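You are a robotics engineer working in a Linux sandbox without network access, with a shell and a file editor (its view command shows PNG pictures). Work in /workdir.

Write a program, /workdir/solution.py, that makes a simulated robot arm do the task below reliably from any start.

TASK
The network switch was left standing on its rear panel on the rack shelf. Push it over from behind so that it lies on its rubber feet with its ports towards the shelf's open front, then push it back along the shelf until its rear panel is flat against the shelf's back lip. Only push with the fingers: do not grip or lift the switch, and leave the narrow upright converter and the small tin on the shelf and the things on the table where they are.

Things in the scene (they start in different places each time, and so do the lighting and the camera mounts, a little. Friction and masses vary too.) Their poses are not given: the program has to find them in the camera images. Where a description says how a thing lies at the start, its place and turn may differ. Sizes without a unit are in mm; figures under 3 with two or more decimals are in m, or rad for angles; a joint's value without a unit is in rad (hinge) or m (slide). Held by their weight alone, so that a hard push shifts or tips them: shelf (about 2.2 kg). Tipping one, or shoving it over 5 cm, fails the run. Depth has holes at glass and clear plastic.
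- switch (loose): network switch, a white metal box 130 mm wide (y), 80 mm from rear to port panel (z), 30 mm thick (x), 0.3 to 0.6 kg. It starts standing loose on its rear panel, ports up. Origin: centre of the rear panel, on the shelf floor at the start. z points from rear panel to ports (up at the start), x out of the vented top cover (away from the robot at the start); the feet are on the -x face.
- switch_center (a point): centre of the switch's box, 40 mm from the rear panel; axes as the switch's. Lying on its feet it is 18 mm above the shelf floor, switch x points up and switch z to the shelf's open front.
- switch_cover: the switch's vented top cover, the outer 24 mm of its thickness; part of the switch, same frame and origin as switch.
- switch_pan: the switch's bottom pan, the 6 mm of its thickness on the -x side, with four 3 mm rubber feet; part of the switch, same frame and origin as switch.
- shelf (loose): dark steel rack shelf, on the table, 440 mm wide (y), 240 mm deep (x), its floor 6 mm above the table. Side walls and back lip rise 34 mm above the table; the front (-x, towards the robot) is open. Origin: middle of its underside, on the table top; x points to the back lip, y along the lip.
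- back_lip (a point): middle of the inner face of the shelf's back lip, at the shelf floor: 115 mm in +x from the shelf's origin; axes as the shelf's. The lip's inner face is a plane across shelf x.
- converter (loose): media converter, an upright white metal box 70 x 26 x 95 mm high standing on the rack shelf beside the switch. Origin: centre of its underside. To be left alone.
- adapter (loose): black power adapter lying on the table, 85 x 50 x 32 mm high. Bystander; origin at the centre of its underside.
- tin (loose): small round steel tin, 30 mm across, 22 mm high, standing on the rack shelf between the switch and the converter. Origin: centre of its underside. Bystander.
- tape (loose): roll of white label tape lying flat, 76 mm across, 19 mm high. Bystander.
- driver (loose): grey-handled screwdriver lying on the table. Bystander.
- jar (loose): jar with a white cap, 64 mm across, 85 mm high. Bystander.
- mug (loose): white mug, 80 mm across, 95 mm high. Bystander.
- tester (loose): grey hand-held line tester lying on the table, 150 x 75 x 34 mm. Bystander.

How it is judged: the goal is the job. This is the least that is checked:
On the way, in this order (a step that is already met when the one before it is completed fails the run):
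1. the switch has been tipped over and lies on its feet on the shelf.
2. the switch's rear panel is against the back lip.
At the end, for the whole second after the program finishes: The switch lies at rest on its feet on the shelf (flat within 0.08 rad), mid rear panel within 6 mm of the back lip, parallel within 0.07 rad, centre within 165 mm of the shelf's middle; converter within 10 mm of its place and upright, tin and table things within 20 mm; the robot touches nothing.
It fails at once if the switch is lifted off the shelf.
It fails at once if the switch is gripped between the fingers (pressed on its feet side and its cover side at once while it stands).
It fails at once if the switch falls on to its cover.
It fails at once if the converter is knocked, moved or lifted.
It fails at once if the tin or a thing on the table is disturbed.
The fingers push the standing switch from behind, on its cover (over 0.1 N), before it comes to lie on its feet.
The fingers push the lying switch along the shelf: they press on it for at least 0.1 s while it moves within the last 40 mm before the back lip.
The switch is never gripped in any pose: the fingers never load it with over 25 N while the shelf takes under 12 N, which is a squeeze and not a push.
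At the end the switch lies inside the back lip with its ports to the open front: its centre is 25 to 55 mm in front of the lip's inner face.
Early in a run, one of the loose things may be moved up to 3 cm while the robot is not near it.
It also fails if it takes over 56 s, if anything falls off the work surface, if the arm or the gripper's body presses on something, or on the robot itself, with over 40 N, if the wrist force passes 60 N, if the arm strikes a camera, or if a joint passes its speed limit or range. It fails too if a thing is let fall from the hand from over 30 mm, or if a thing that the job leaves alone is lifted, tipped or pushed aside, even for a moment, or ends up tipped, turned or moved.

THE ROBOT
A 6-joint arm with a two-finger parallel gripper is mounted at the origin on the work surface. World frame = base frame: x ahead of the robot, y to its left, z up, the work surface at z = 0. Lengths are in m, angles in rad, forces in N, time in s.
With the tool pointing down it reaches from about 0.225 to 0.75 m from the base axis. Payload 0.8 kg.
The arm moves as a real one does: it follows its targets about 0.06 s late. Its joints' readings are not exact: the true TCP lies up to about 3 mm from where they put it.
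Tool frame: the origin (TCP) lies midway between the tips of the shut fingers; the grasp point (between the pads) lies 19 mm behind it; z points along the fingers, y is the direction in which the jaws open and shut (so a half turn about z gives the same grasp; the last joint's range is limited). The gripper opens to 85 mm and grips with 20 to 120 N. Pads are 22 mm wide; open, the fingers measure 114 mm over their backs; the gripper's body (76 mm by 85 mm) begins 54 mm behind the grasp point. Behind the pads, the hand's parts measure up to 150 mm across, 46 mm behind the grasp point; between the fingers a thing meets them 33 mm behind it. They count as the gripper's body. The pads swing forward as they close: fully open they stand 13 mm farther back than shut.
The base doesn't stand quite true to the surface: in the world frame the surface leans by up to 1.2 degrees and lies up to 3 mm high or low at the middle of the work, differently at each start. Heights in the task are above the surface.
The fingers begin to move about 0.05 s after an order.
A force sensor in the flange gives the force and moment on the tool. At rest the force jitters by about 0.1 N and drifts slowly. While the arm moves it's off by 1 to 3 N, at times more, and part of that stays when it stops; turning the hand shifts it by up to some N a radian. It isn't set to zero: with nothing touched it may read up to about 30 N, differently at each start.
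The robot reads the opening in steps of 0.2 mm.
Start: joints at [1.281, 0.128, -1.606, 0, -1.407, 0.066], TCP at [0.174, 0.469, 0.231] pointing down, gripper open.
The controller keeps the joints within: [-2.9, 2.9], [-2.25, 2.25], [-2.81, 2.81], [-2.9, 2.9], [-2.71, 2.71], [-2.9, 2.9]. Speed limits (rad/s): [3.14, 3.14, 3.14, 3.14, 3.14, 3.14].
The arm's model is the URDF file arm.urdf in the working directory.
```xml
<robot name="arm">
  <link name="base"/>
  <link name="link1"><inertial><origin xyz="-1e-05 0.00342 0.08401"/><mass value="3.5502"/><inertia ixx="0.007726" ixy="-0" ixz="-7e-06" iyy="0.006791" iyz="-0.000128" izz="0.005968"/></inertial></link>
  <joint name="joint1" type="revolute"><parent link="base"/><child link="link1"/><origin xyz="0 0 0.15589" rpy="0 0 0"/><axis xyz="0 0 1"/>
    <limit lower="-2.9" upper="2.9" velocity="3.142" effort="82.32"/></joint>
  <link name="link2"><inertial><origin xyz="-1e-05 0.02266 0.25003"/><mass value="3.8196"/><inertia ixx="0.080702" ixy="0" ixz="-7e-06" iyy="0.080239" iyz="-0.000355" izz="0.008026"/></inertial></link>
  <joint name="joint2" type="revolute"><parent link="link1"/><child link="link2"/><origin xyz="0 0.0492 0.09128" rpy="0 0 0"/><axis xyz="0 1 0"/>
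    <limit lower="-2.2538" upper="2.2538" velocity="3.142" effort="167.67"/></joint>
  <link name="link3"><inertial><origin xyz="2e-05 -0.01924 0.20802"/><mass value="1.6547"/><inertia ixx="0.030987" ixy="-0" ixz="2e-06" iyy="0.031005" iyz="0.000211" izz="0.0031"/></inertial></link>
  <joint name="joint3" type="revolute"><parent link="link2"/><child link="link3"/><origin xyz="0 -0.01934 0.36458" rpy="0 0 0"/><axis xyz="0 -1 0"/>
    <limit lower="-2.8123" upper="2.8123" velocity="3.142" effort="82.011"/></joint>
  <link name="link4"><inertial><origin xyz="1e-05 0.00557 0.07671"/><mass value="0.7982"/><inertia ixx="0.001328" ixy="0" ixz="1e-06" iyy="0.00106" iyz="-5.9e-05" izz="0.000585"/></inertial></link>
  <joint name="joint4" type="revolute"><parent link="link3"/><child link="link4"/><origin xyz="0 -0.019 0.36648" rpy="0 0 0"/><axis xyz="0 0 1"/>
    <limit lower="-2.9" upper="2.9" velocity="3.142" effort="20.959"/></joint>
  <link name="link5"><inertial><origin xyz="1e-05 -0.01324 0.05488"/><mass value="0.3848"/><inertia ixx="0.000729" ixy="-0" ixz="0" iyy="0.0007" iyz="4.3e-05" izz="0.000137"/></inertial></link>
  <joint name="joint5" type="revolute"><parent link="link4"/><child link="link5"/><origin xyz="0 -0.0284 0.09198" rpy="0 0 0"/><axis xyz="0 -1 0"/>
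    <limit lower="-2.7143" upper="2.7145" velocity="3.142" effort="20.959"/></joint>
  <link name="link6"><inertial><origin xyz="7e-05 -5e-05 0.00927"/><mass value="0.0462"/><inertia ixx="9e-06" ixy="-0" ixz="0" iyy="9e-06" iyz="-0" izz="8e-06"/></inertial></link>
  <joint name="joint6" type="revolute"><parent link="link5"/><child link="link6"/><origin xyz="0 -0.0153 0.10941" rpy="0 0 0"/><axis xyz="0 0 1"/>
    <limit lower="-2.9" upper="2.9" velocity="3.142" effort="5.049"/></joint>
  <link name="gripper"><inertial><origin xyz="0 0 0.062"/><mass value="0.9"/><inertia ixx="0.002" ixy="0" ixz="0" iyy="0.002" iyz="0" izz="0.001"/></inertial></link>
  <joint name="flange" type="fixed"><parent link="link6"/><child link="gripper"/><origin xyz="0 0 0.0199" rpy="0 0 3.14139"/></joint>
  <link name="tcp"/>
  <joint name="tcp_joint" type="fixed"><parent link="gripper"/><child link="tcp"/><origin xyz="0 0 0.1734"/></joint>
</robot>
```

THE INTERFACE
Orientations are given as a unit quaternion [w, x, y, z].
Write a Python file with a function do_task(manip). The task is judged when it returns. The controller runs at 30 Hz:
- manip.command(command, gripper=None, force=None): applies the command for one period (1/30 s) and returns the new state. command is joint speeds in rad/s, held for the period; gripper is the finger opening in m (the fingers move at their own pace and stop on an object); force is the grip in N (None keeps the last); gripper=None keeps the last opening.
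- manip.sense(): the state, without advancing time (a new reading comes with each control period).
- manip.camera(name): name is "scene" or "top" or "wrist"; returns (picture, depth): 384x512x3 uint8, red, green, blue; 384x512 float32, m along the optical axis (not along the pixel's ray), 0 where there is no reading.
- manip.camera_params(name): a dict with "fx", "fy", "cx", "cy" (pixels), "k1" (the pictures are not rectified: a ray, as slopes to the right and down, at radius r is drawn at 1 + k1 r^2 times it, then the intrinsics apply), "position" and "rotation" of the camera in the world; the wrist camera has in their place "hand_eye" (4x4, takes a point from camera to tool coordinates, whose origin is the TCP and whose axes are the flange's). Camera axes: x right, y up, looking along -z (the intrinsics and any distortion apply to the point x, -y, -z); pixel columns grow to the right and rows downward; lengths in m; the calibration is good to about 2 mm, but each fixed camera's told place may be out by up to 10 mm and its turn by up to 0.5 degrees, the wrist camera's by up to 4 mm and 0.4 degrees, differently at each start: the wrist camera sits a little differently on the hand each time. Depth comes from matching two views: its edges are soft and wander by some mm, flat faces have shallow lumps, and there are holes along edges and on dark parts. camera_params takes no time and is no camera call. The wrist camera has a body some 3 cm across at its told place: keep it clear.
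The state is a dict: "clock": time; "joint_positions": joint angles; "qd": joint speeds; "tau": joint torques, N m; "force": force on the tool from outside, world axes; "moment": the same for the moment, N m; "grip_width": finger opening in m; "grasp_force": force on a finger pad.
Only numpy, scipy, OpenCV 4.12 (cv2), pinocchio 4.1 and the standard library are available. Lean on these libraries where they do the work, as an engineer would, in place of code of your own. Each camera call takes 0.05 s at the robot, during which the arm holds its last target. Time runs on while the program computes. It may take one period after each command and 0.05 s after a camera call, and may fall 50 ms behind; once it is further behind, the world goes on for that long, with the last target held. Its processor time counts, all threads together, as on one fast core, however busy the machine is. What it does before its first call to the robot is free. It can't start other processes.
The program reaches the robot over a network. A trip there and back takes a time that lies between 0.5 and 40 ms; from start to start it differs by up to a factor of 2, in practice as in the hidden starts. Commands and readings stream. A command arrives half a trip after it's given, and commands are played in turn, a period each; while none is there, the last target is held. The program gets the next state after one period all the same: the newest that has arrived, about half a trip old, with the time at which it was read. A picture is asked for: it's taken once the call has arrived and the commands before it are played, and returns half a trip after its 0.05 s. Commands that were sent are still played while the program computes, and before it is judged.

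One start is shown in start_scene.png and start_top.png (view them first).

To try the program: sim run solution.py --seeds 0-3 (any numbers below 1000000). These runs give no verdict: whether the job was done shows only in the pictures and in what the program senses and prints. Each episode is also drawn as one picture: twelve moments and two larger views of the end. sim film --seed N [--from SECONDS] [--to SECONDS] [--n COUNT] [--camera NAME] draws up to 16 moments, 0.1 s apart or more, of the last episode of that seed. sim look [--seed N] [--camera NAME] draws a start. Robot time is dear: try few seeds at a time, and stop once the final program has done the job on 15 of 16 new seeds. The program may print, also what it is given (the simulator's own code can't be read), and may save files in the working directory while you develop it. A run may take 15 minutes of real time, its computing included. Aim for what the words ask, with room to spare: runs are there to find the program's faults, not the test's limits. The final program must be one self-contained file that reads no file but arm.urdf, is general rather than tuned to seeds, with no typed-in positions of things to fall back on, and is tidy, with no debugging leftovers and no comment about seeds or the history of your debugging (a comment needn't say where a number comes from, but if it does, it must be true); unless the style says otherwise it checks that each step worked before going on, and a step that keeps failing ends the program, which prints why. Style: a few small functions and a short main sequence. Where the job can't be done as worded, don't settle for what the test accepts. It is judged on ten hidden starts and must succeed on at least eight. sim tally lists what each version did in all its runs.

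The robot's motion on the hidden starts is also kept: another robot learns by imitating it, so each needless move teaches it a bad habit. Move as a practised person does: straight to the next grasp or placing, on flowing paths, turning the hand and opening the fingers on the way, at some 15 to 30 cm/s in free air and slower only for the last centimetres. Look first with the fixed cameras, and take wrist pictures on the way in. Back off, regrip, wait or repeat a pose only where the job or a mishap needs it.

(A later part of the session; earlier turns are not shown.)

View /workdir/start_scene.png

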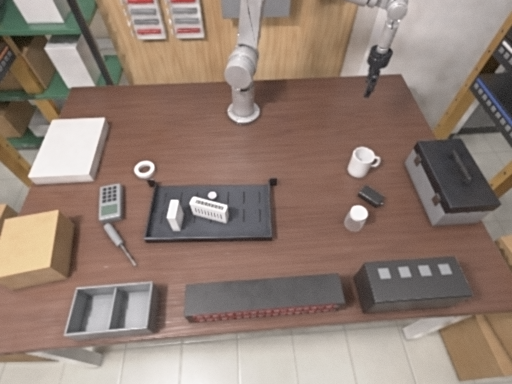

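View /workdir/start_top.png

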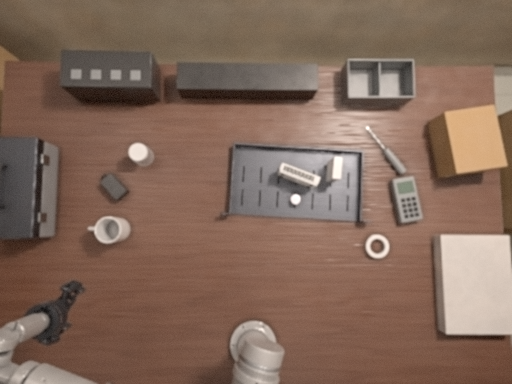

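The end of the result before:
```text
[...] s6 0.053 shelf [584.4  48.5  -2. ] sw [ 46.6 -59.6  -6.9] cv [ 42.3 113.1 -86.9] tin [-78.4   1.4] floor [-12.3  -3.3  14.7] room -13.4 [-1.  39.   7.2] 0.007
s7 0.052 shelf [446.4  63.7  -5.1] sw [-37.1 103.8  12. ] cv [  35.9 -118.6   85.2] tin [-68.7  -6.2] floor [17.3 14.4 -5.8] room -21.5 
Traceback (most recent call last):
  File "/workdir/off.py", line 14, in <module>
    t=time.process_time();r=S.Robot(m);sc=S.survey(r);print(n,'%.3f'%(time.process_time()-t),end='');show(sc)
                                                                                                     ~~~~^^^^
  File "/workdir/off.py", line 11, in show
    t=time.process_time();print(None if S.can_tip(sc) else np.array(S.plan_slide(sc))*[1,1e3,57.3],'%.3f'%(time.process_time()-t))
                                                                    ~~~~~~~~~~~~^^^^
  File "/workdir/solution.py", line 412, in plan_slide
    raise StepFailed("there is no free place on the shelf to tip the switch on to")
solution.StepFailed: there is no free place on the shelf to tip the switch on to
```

```bash
cd /workdir; mkdir -p looks; rm pics/look_*; time (for s in $(seq 0 199); do f=$(sim look --seed $s --camera top | awk '{print $2}'); mv $f looks/$s.png; done)
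cat > stat.py <<'E'
import cv2,numpy as np,pickle,solution as S,pinocchio as pin
np.set_printoptions(precision=0,suppress=True,linewidth=200)
p=pickle.load(open('data/s1.pkl','rb'))['top_p'];R=pin.Quaternion(*p['rotation']).matrix();rays=S.pixel_rays(p)@R.T
def at(mask,z):
    r=rays[mask];return (p['position']+r*((z-p['position'][2])/r[:,2:]))[:,:2].astype('f4')
def rect(P):
    c,s,a=cv2.minAreaRect(P);return np.array([*c,np.radians((a+90*(s[0]>s[1])+90)%180-90)]),np.sort(s)
out=[]
for s in range(200):
    im=cv2.GaussianBlur(cv2.imread(f'looks/{s}.png'),(3,3),0).astype(float)
    g=((im[...,2]-im[...,0])/im.sum(2)<.075)|(im.min(2)>160);g[:105]=0;g[300:]=0
    n,l,st,_=cv2.connectedComponentsWithStats(S.morph(S.morph(g,cv2.MORPH_CLOSE,3),cv2.MORPH_OPEN,9));m=l==1+np.argmax(st[1:,4])
    sh,sz=rect(at(m,.02))
    if abs(sz-[.245,.445]).max()>.03:continue
    w=m&(im.min(2)>150);n,l,st,_=cv2.connectedComponentsWithStats(S.morph(w,cv2.MORPH_CLOSE,3))
    b=sorted([(rect(at(l==k,.08))[1][1],k) for k in range(1,n) if st[k,4]>30])
    if len(b)!=3:continue
    f=lambda k,z:(lambda q:np.r_[np.array(S.local(sh,q))*.445/sz[1],q[2]-sh[2]])(rect(at(l==k,z))[0])
    tin,cv,sw=f(b[0][1],.025),f(b[1][1],.07),f(b[2][1],.06)
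    sc=S.Scene(None,np.zeros(3),sw,cv,tin)
    try:pl=(0,0,0) if S.can_tip(sc) else S.plan_slide(sc)
    except S.StepFailed:pl=(9,0,0)
    sl=S.box_gap(S.at_end(sw,pl[0]),S.FINGERS,cv,S.CONVERTER) if abs(pl[0])==1 else .999
    out.append([s,*(sw*[1e3,1e3,57.3]),*(cv*[1e3,1e3,57.3]),*tin[:2]*1e3,pl[0],pl[1]*1e3,pl[2]*57.3,sl*1e3])
o=np.array(out);np.save('data/lay.npy',o);print(len(o),'slide',(abs(o[:,9])==1).sum(),'fail');print(o[o[:,9]==9]);print('tight');print(o[np.argsort(o[:,12])[:14]]);print('fwd');print(o[np.argsort(o[:,1])[:14]]);print(o[:11])
print(np.percentile(o[:,1],[0,5,10,25,50,75,90,100]))
E
mv stat.py laystat.py; python3 laystat.py
```

```text
175 slide 103 fail
[[   7.  -34.  113.   13.   42. -117.   85.  -71.    1.    9.    0.    0.  999.]
 [  22.   -8.  100.   13.   18. -111.   82.  -57.   -1.    9.    0.    0.  999.]
 [  40.   -5.  -98.  -14.   37.  134.   83.  -50.   -1.    9.    0.    0.  999.]
 [  99.  -22. -108.   -8.   38.  121.   83.  -65.   -0.    9.    0.    0.  999.]
 [ 106.  -33.  136.  -71.   33.  -22.   15.  -72.    2.    9.    0.    0.  999.]
 [ 138.  -26. -112.   -2.   53.  125.  -95.  -67.    2.    9.    0.    0.  999.]
 [ 156.   -8. -111.   90.   25.  119.   89.  -75.    3.    9.    0.    0.  999.]
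 [ 162.    5.  -54.  -21.   18.  119.  -85.  -71.    7.    9.    0.    0.  999.]
 [ 163.  -14.  111.  -90.   22. -108.  -93.  -47.   -2.    9.    0.    0.  999.]
 [ 167.  -12. -101.   92.   38.  113.   90.  -55.   -2.    9.    0.    0.  999.]
 [ 180.    8. -116.   28.   17.  119.  -84.  -62.    1.    9.    0.    0.  999.]
 [ 196.   -1.  105.   16.   17. -104.  -85.  -51.    3.    9.    0.    0.  999.]
 [ 199.  -14.  113.   11.   32. -125.   98.  -71.    1.    9.    0.    0.  999.]]
tight
[[ 152.   39.    5.    2.   10. -120.  -15.  -44.    5.    1.   99.   -5.    2.]
 [ 193.   19.    4.    4.   25.  119.   99.  -72.    0.   -1.   99.    0.    6.]
 [ 190.   28.   13.   -3.   33.  129.  -83.  -53.    6.   -1.  105.    5.    9.]
 [ 177.   24.    3.  -19.   21. -115.   90.  -75.   -3.    1.   81.   19.   13.]
 [ 113.   -0.    7.  -14.   14. -114.  -90.  -69.   -3.    1.   93.   13.   15.]
 [ 115.    3.   -8.   -7.   16.  113.   84.  -62.   -4.   -1.   93.    9.   16.]
 [  60.   30.    1.  -16.   26. -123.   81.  -54.    2.    1.   99.   14.   17.]
 [  70.   40.  -14.   12.   37.  112.  -92.  -74.   -7.   -1.   69.   -9.   21.]
 [ 172.   26.   -8.   25.   27.  114.   88.  -49.   -5.   -1.   81.  -11.   21.]
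 [   8.   21.  -11.   21.   40.  112.   87.  -76.   -8.   -1.   81.  -19.   22.]
 [  10.   22.   21.   11.   23. -107.   86.  -55.    4.    1.   87.  -12.   22.]
 [ 173.   45.  -12.  -13.   30.  116.  -84.  -35.   -6.   -1.   99.   14.   24.]
 [  98.   10.   15.    2.   31. -122.   82.  -67.   -4.    1.   81.   -4.   26.]
 [  71.   30.  -26.  -14.   26.  108.   87.  -63.    4.   -1.   75.   14.   28.]]
fwd
[[   7.  -34.  113.   13.   42. -117.   85.  -71.    1.    9.    0.    0.  999.]
 [ 106.  -33.  136.  -71.   33.  -22.   15.  -72.    2.    9.    0.    0.  999.]
 [ 138.  -26. -112.   -2.   53.  125.  -95.  -67.    2.    9.    0.    0.  999.]
 [  99.  -22. -108.   -8.   38.  121.   83.  -65.   -0.    9.    0.    0.  999.]
 [ 110.  -21. -111.  -88.   28.  124.   86.  -76.    4.    1.   45.    6.  231.]
 [  96.  -21.  131.   90.   42. -109.   -7.  -77.   -1.   -1.   27.   -1.  228.]
 [ 178.  -16. -142.  -88.   47.   45.    9.  -71.    7.    1.   27.    6.  187.]
 [ 163.  -14.  111.  -90.   22. -108.  -93.  -47.   -2.    9.    0.    0.  999.]
 [ 199.  -14.  113.   11.   32. -125.   98.  -71.    1.    9.    0.    0.  999.]
 [ 167.  -12. -101.   92.   38.  113.   90.  -55.   -2.    9.    0.    0.  999.]
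 [ 129.  -11.   24.    2.   42. -126.  -86.  -82.   -1.    1.   69.    0.   46.]
 [   5.  -10.  -96.   -7.   17.  117.   86.  -60.    6.    0.    0.    0.  999.]
 [  22.   -8.  100.   13.   18. -111.   82.  -57.   -1.    9.    0.    0.  999.]
 [ 156.   -8. -111.   90.   25.  119.   89.  -75.    3.    9.    0.    0.  999.]]
[[   0.   49.  -89.   19.   39.  128.   82.  -40.   -3.    0.    0.    0.  999.]
 [   1.   21.  101.   -8.   31. -121.  -89.  -65.    5.    0.    0.    0.  999.]
 [   2.   27.  -89.   -7.   40.  119.   84.  -59.    2.   -1.   15.    3.  103.]
 [   3.   49.  -30.  -14.   18.  119.   91.  -61.    3.   -1.   69.   16.   45.]
 [   4.   29.  117.    0.   41. -117.   89.  -60.    4.    0.    0.    0.  999.]
 [   5.  -10.  -96.   -7.   17.  117.   86.  -60.    6.    0.    0.    0.  999.]
 [   6.   46.  -60.  -10.   51.  127.  -84.  -83.    9.   -1.   27.    4.   80.]
 [   7.  -34.  113.   13.   42. -117.   85.  -71.    1.    9.    0.    0.  999.]
 [   8.   21.  -11.   21.   40.  112.   87.  -76.   -8.   -1.   81.  -19.   22.]
 [   9.   34.  -99.    2.   39.  129.   84.  -81.    8.    0.    0.    0.  999.]
 [  10.   22.   21.   11.   23. -107.   86.  -55.    4.    1.   87.  -12.   22.]]
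[-34. -12.  -1.  12.  29.  42.  55.  66.]

real	4m49.335s
user	0m5.039s
sys	0m1.525s
```

```bash
cd /workdir; python3 -c "
import cv2,numpy as np
o=np.load('data/lay.npy');miss=[s for s in range(200) if s not in o[:,0]];odd=o[abs(o[:,3])>30,0].astype(int).tolist();print(miss,odd)
t=[]
for i in (odd+[152,7,138,99,162,180,193,196]+miss+list(range(50,70)))[:42]:
    a=cv2.resize(cv2.imread(f'looks/{i}.png')[110:280,140:380],None,fx=1.35,fy=1.35,interpolation=cv2.INTER_CUBIC)
    cv2.putText(a,str(i),(5,22),0,.8,(0,255,255),2);t.append(a)
cv2.imwrite(f'pics/sheet0.png',np.vstack([np.hstack(t[6*r:6*r+6]) for r in range(7)]))
"
```

View /workdir/pics/sheet0.png

```text
[12, 16, 21, 23, 25, 32, 41, 49, 61, 66, 67, 68, 82, 108, 124, 126, 133, 155, 158, 160, 170, 174, 176, 187, 192] [73, 77, 84, 96, 106, 110, 125, 127, 147, 153, 156, 163, 167, 178]
```

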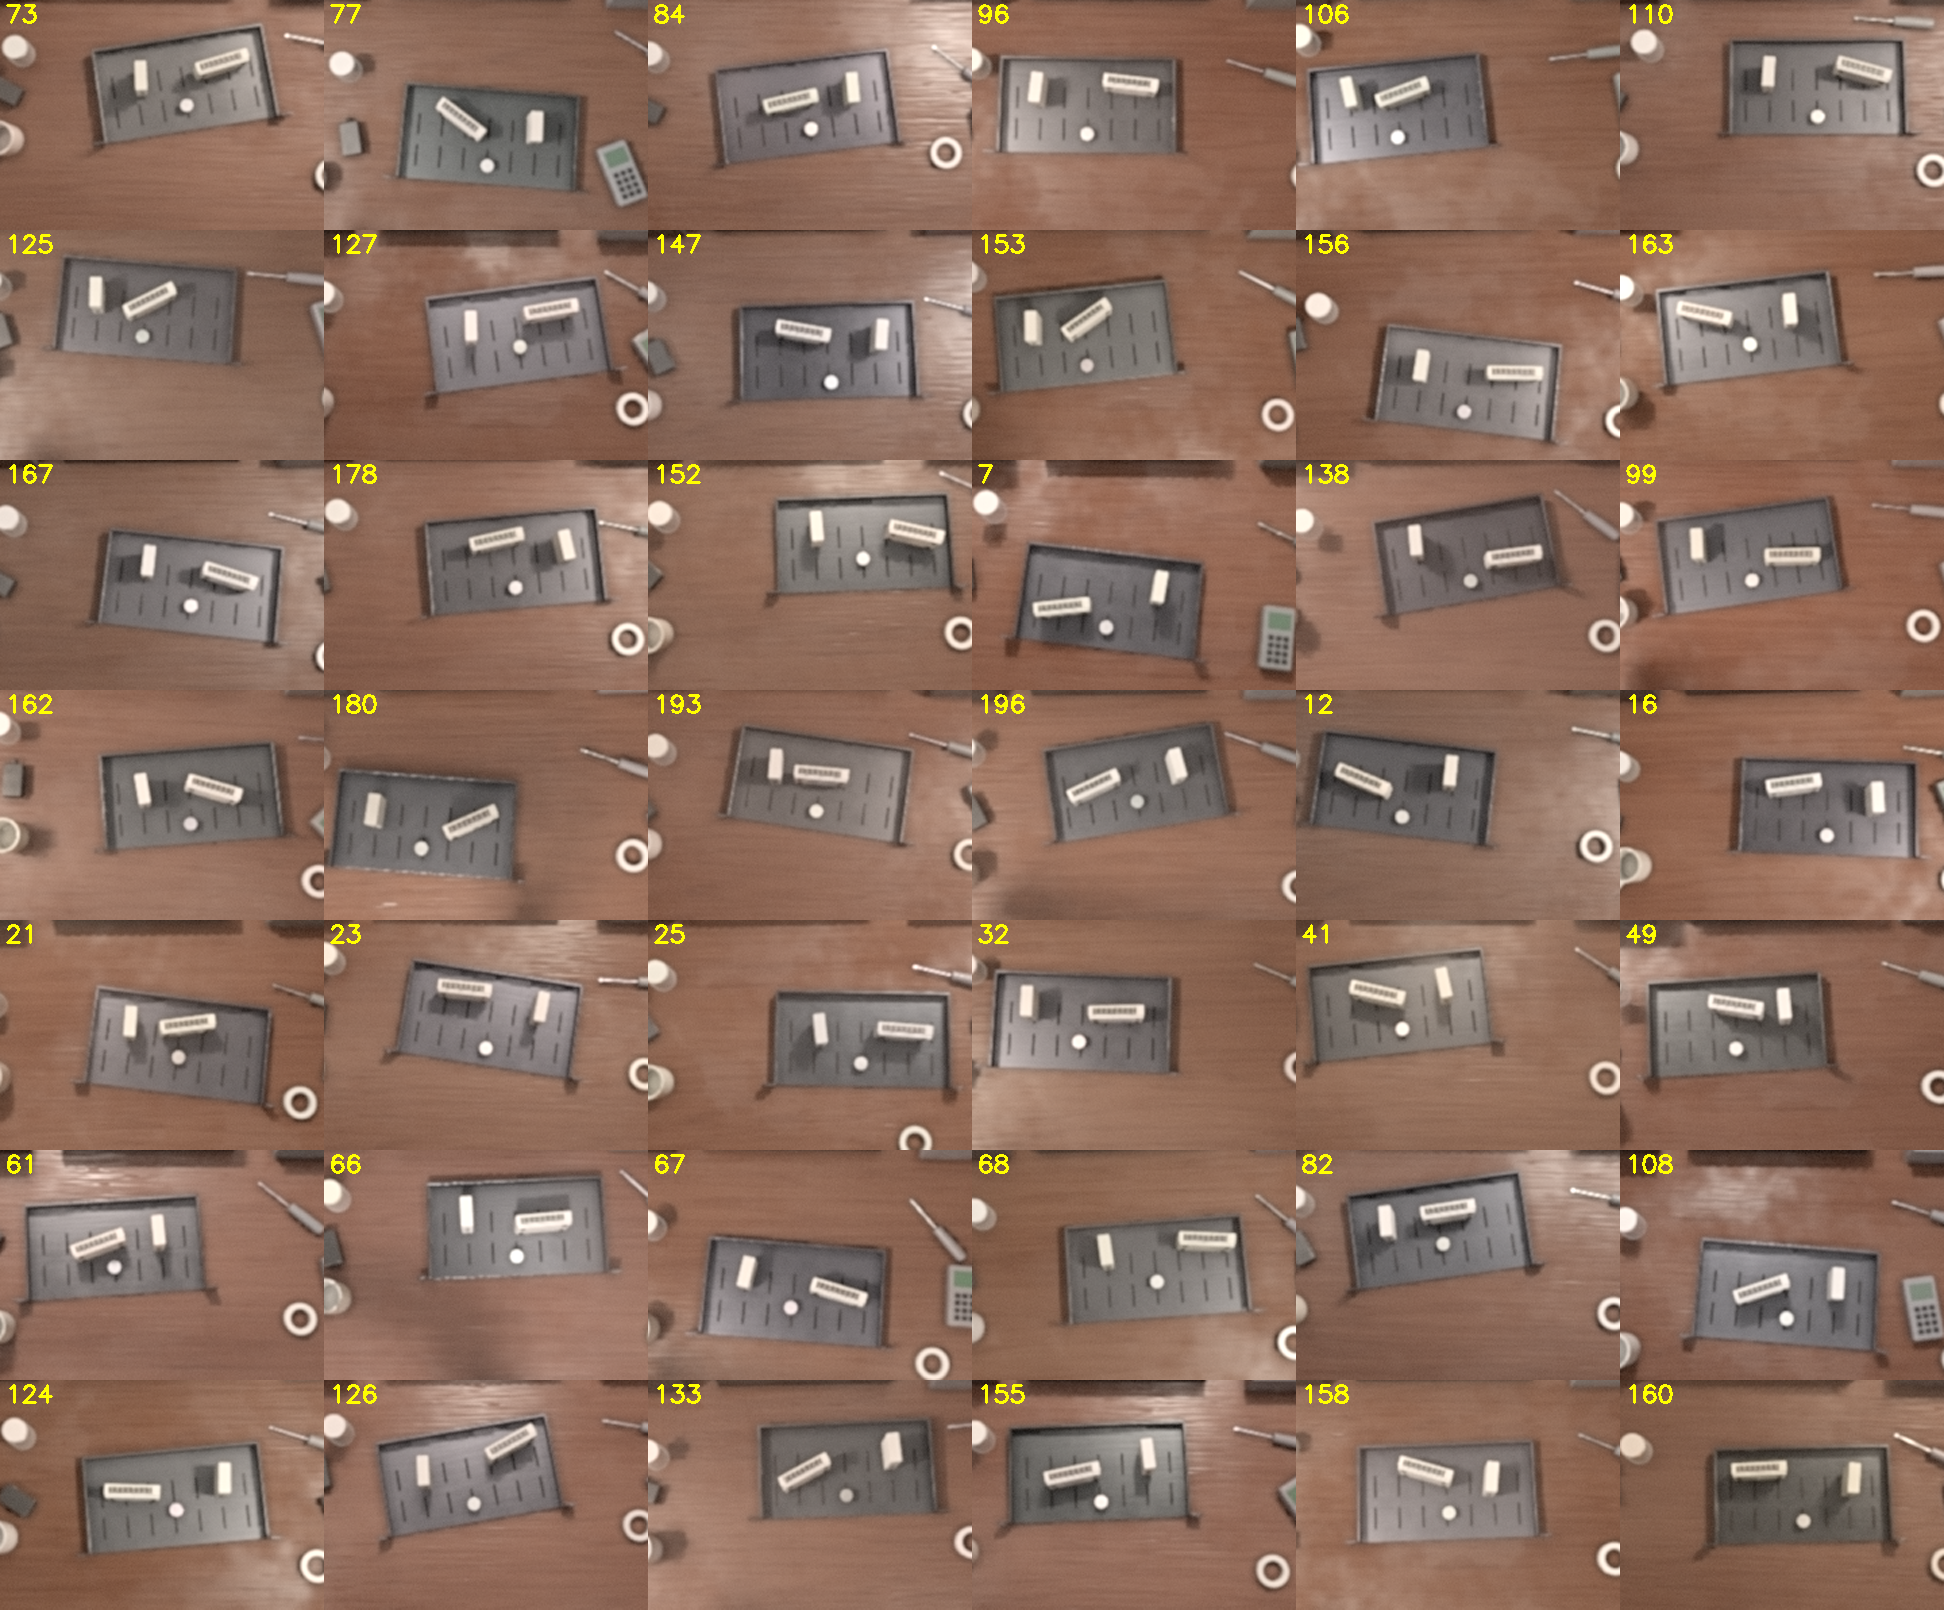

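```bash
cd /workdir; cat > wrap.txt <<'E'

import pickle
np.set_printoptions(precision=1,suppress=True,linewidth=200)
class _M:
    def __init__(s,m):s.m=m;s.log=[];s.pics=[];s.marks=[]
    def sense(s):return s.m.sense()
    def camera_params(s,n):return s.m.camera_params(n)
    def camera(s,n):
        r=s.m.camera(n);s.pics.append((n,r,s.m.sense()));return r
    def command(s,v,**k):
        r=s.m.command(v,**k);s.log.append((v,r));return r
def _rel(sc,p):return np.r_[np.array(local(sc.shelf,p))*1e3,np.degrees(p[2]-sc.shelf[2])]
def _show(n,sc):
    _m.sc=sc;print('%.2f'%_m.sense()['clock'],n,'shelf',sc.shelf*[1e3,1e3,57.3],'sw',_rel(sc,sc.switch),'cv',_rel(sc,sc.converter),'tin',_rel(sc,sc.tin)[:2],'room %.1f'%(1e3*room_to_tip(sc,sc.switch)))
_sv,_lo,_la,_ps,_dt=survey,look_over_shelf,look_at_switch,plan_slide,do_task
def survey(r):
    sc=_sv(r);_show('top  ',sc);return sc
def look_over_shelf(r,sc):
    _lo(r,sc);_show('wrist',sc)
def look_at_switch(r,sc,b,e):
    ok=_la(r,sc,b,e);print('%.2f'%_m.sense()['clock'],'look','lying' if b is LYING else 'standing',ok,'exp',_rel(sc,e),'got',_rel(sc,sc.switch),'' if b is LYING else 'room %.1f'%(1e3*room_to_tip(sc,sc.switch)));return ok
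def plan_slide(sc,*a):
    p=_ps(sc,*a);print('   plan',p if p is None else np.array(p[:3])*[1,1e3,57.3]);return p
def do_task(m):
    global _m
    _m=_M(m)
    try:_dt(_m)
    finally:
        sc=getattr(_m,'sc',None)
        pickle.dump(dict(log=_m.log,pics=_m.pics,sc=sc and vars(sc),par={n:m.camera_params(n) for n in('top','wrist','scene')}),open('data/last.pkl','wb'))
E
cat > dev.sh <<'E'
cat solution.py wrap.txt > dev.py
for s in "$@"; do sim run dev.py --seeds $s | grep -v -e '^1 run' -e 'printed:'; mv data/last.pkl data/r$s.pkl; done
E
cat > trace.py <<'E'
import sys,pickle,numpy as np,solution as S,cv2
ims=[]
for s in sys.argv[1:]:
    d=pickle.load(open(f'data/r{s}.pkl','rb'));sh=d['sc']['shelf']
    t=np.array([r['clock'] for _,r in d['log']]);P=np.array([S.tool_pose(r['joint_positions']).translation for _,r in d['log']]);F=np.array([r['force'] for _,r in d['log']])
    F=F-F[np.argmax(t>d['pics'][1][2]['clock'])];fx,fy=S.local(sh*[0,0,1],F);v=np.r_[0,np.linalg.norm(np.diff(P,axis=0),axis=1)/np.maximum(np.diff(t),1e-3)]
    im=np.full((400,1500,3),255,'u1')
    for k in range(20):cv2.line(im,(k*80,0),(k*80,400),(220,)*3);cv2.line(im,(0,k*50),(1500,k*50),(220,)*3)
    for y,c in((fx*10,(0,0,255)),(fy*10,(0,160,0)),(F[:,2]*10,(255,0,0)),(v*500,(0,0,0)),(P[:,2]*500,(200,0,200))):cv2.polylines(im,[np.c_[t*80,200-y].astype('i4')],False,c)
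    cv2.putText(im,s+' grid 1s, 5N, .1m/s',(5,390),0,.6,(0,0,0))
    w=[cv2.resize(r[0][...,::-1],(375,281)) for n,r,_ in d['pics'] if n=='wrist'][-4:];w+=[w[0]*0]*(4-len(w))
    ims+=[im,np.hstack(w)]
cv2.imwrite('pics/trace.png',np.vstack(ims))
E
mv trace.py plot.py; bash dev.sh 0 3; python3 plot.py 0 3; sim tally
```

View /workdir/pics/trace.png

```text
seed 0: ran (10.7 s)
  peaks (forces smoothed over 0.04 s; joint_speed as a share of its limit): {'wrist_N': 8.26, 'joint_speed': 0.22}
    0.07 top   shelf [486.2  -0.8  -9.9] sw [ 48.9 -91.6  19.9] cv [ 39.4 118.7  79.8] tin [-37.   -5.5] room 28.5
    3.01 wrist shelf [481.7  -2.6 -10.1] sw [ 49.5 -91.4  19.2] cv [ 39.5 121.3  81.6] tin [-38.5  -6.9] room 27.3
    5.78 look lying True exp [  -5.2 -110.5   19.2] got [  -5.4 -112.7   19.4] 
    9.39 look lying True exp [  75.  -102.6    0. ] got [  75.2 -101.1   -0.1] 
    Done: the switch lies on its feet against the back lip.
seed 0 drawn, picture: /workdir/pics/film_11_0.png
seed 3: ran (13.23 s, 0.05 s of it while the program computed)
  peaks (forces smoothed over 0.04 s; joint_speed as a share of its limit): {'wrist_N': 8.32, 'joint_speed': 0.2}
    0.06 top   shelf [427.6  42.1   1.5] sw [ 45.3 -35.3 -12.3] cv [ 13.8 109.9  86.5] tin [-62.5  -1.4] room -17.5
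       plan [-1.  69.  12.7]
    2.38 wrist shelf [427.6  45.3   0.8] sw [ 47.7 -31.3 -14. ] cv [ 16.8 113.4 -90.3] tin [-59.3   1. ] room -16.6
       plan [-1.  69.  15.8]
    5.08 look standing True exp [ 22.6 -97.8   1.8] got [ 24.1 -97.4   2.1] room 21.3
    7.95 look lying True exp [-33.8 -99.5   2.1] got [ -32.9 -100.2    1.8] 
    11.93 look lying True exp [ 75. -99.   0.] got [ 76.9 -98.   -0.1] 
    Done: the switch lies on its feet against the back lip.
seed 3 drawn, picture: /workdir/pics/film_12_3.png
version 1, cap.py: 8 runs, on seeds 0-7; peak wrist force 0 N, highest fall 0 mm, largest shift of a thing to be left alone 0 mm
version 2, probe.py: 2 runs, on seeds 8,10; peak wrist force 1 N, highest fall 0 mm, largest shift of a thing to be left alone 0 mm
version 3, dev.py: 2 runs, on seeds 0,3; peak wrist force 8 N, highest fall 0 mm, largest shift of a thing to be left alone 0 mm
The program as it stands hasn't run.
```

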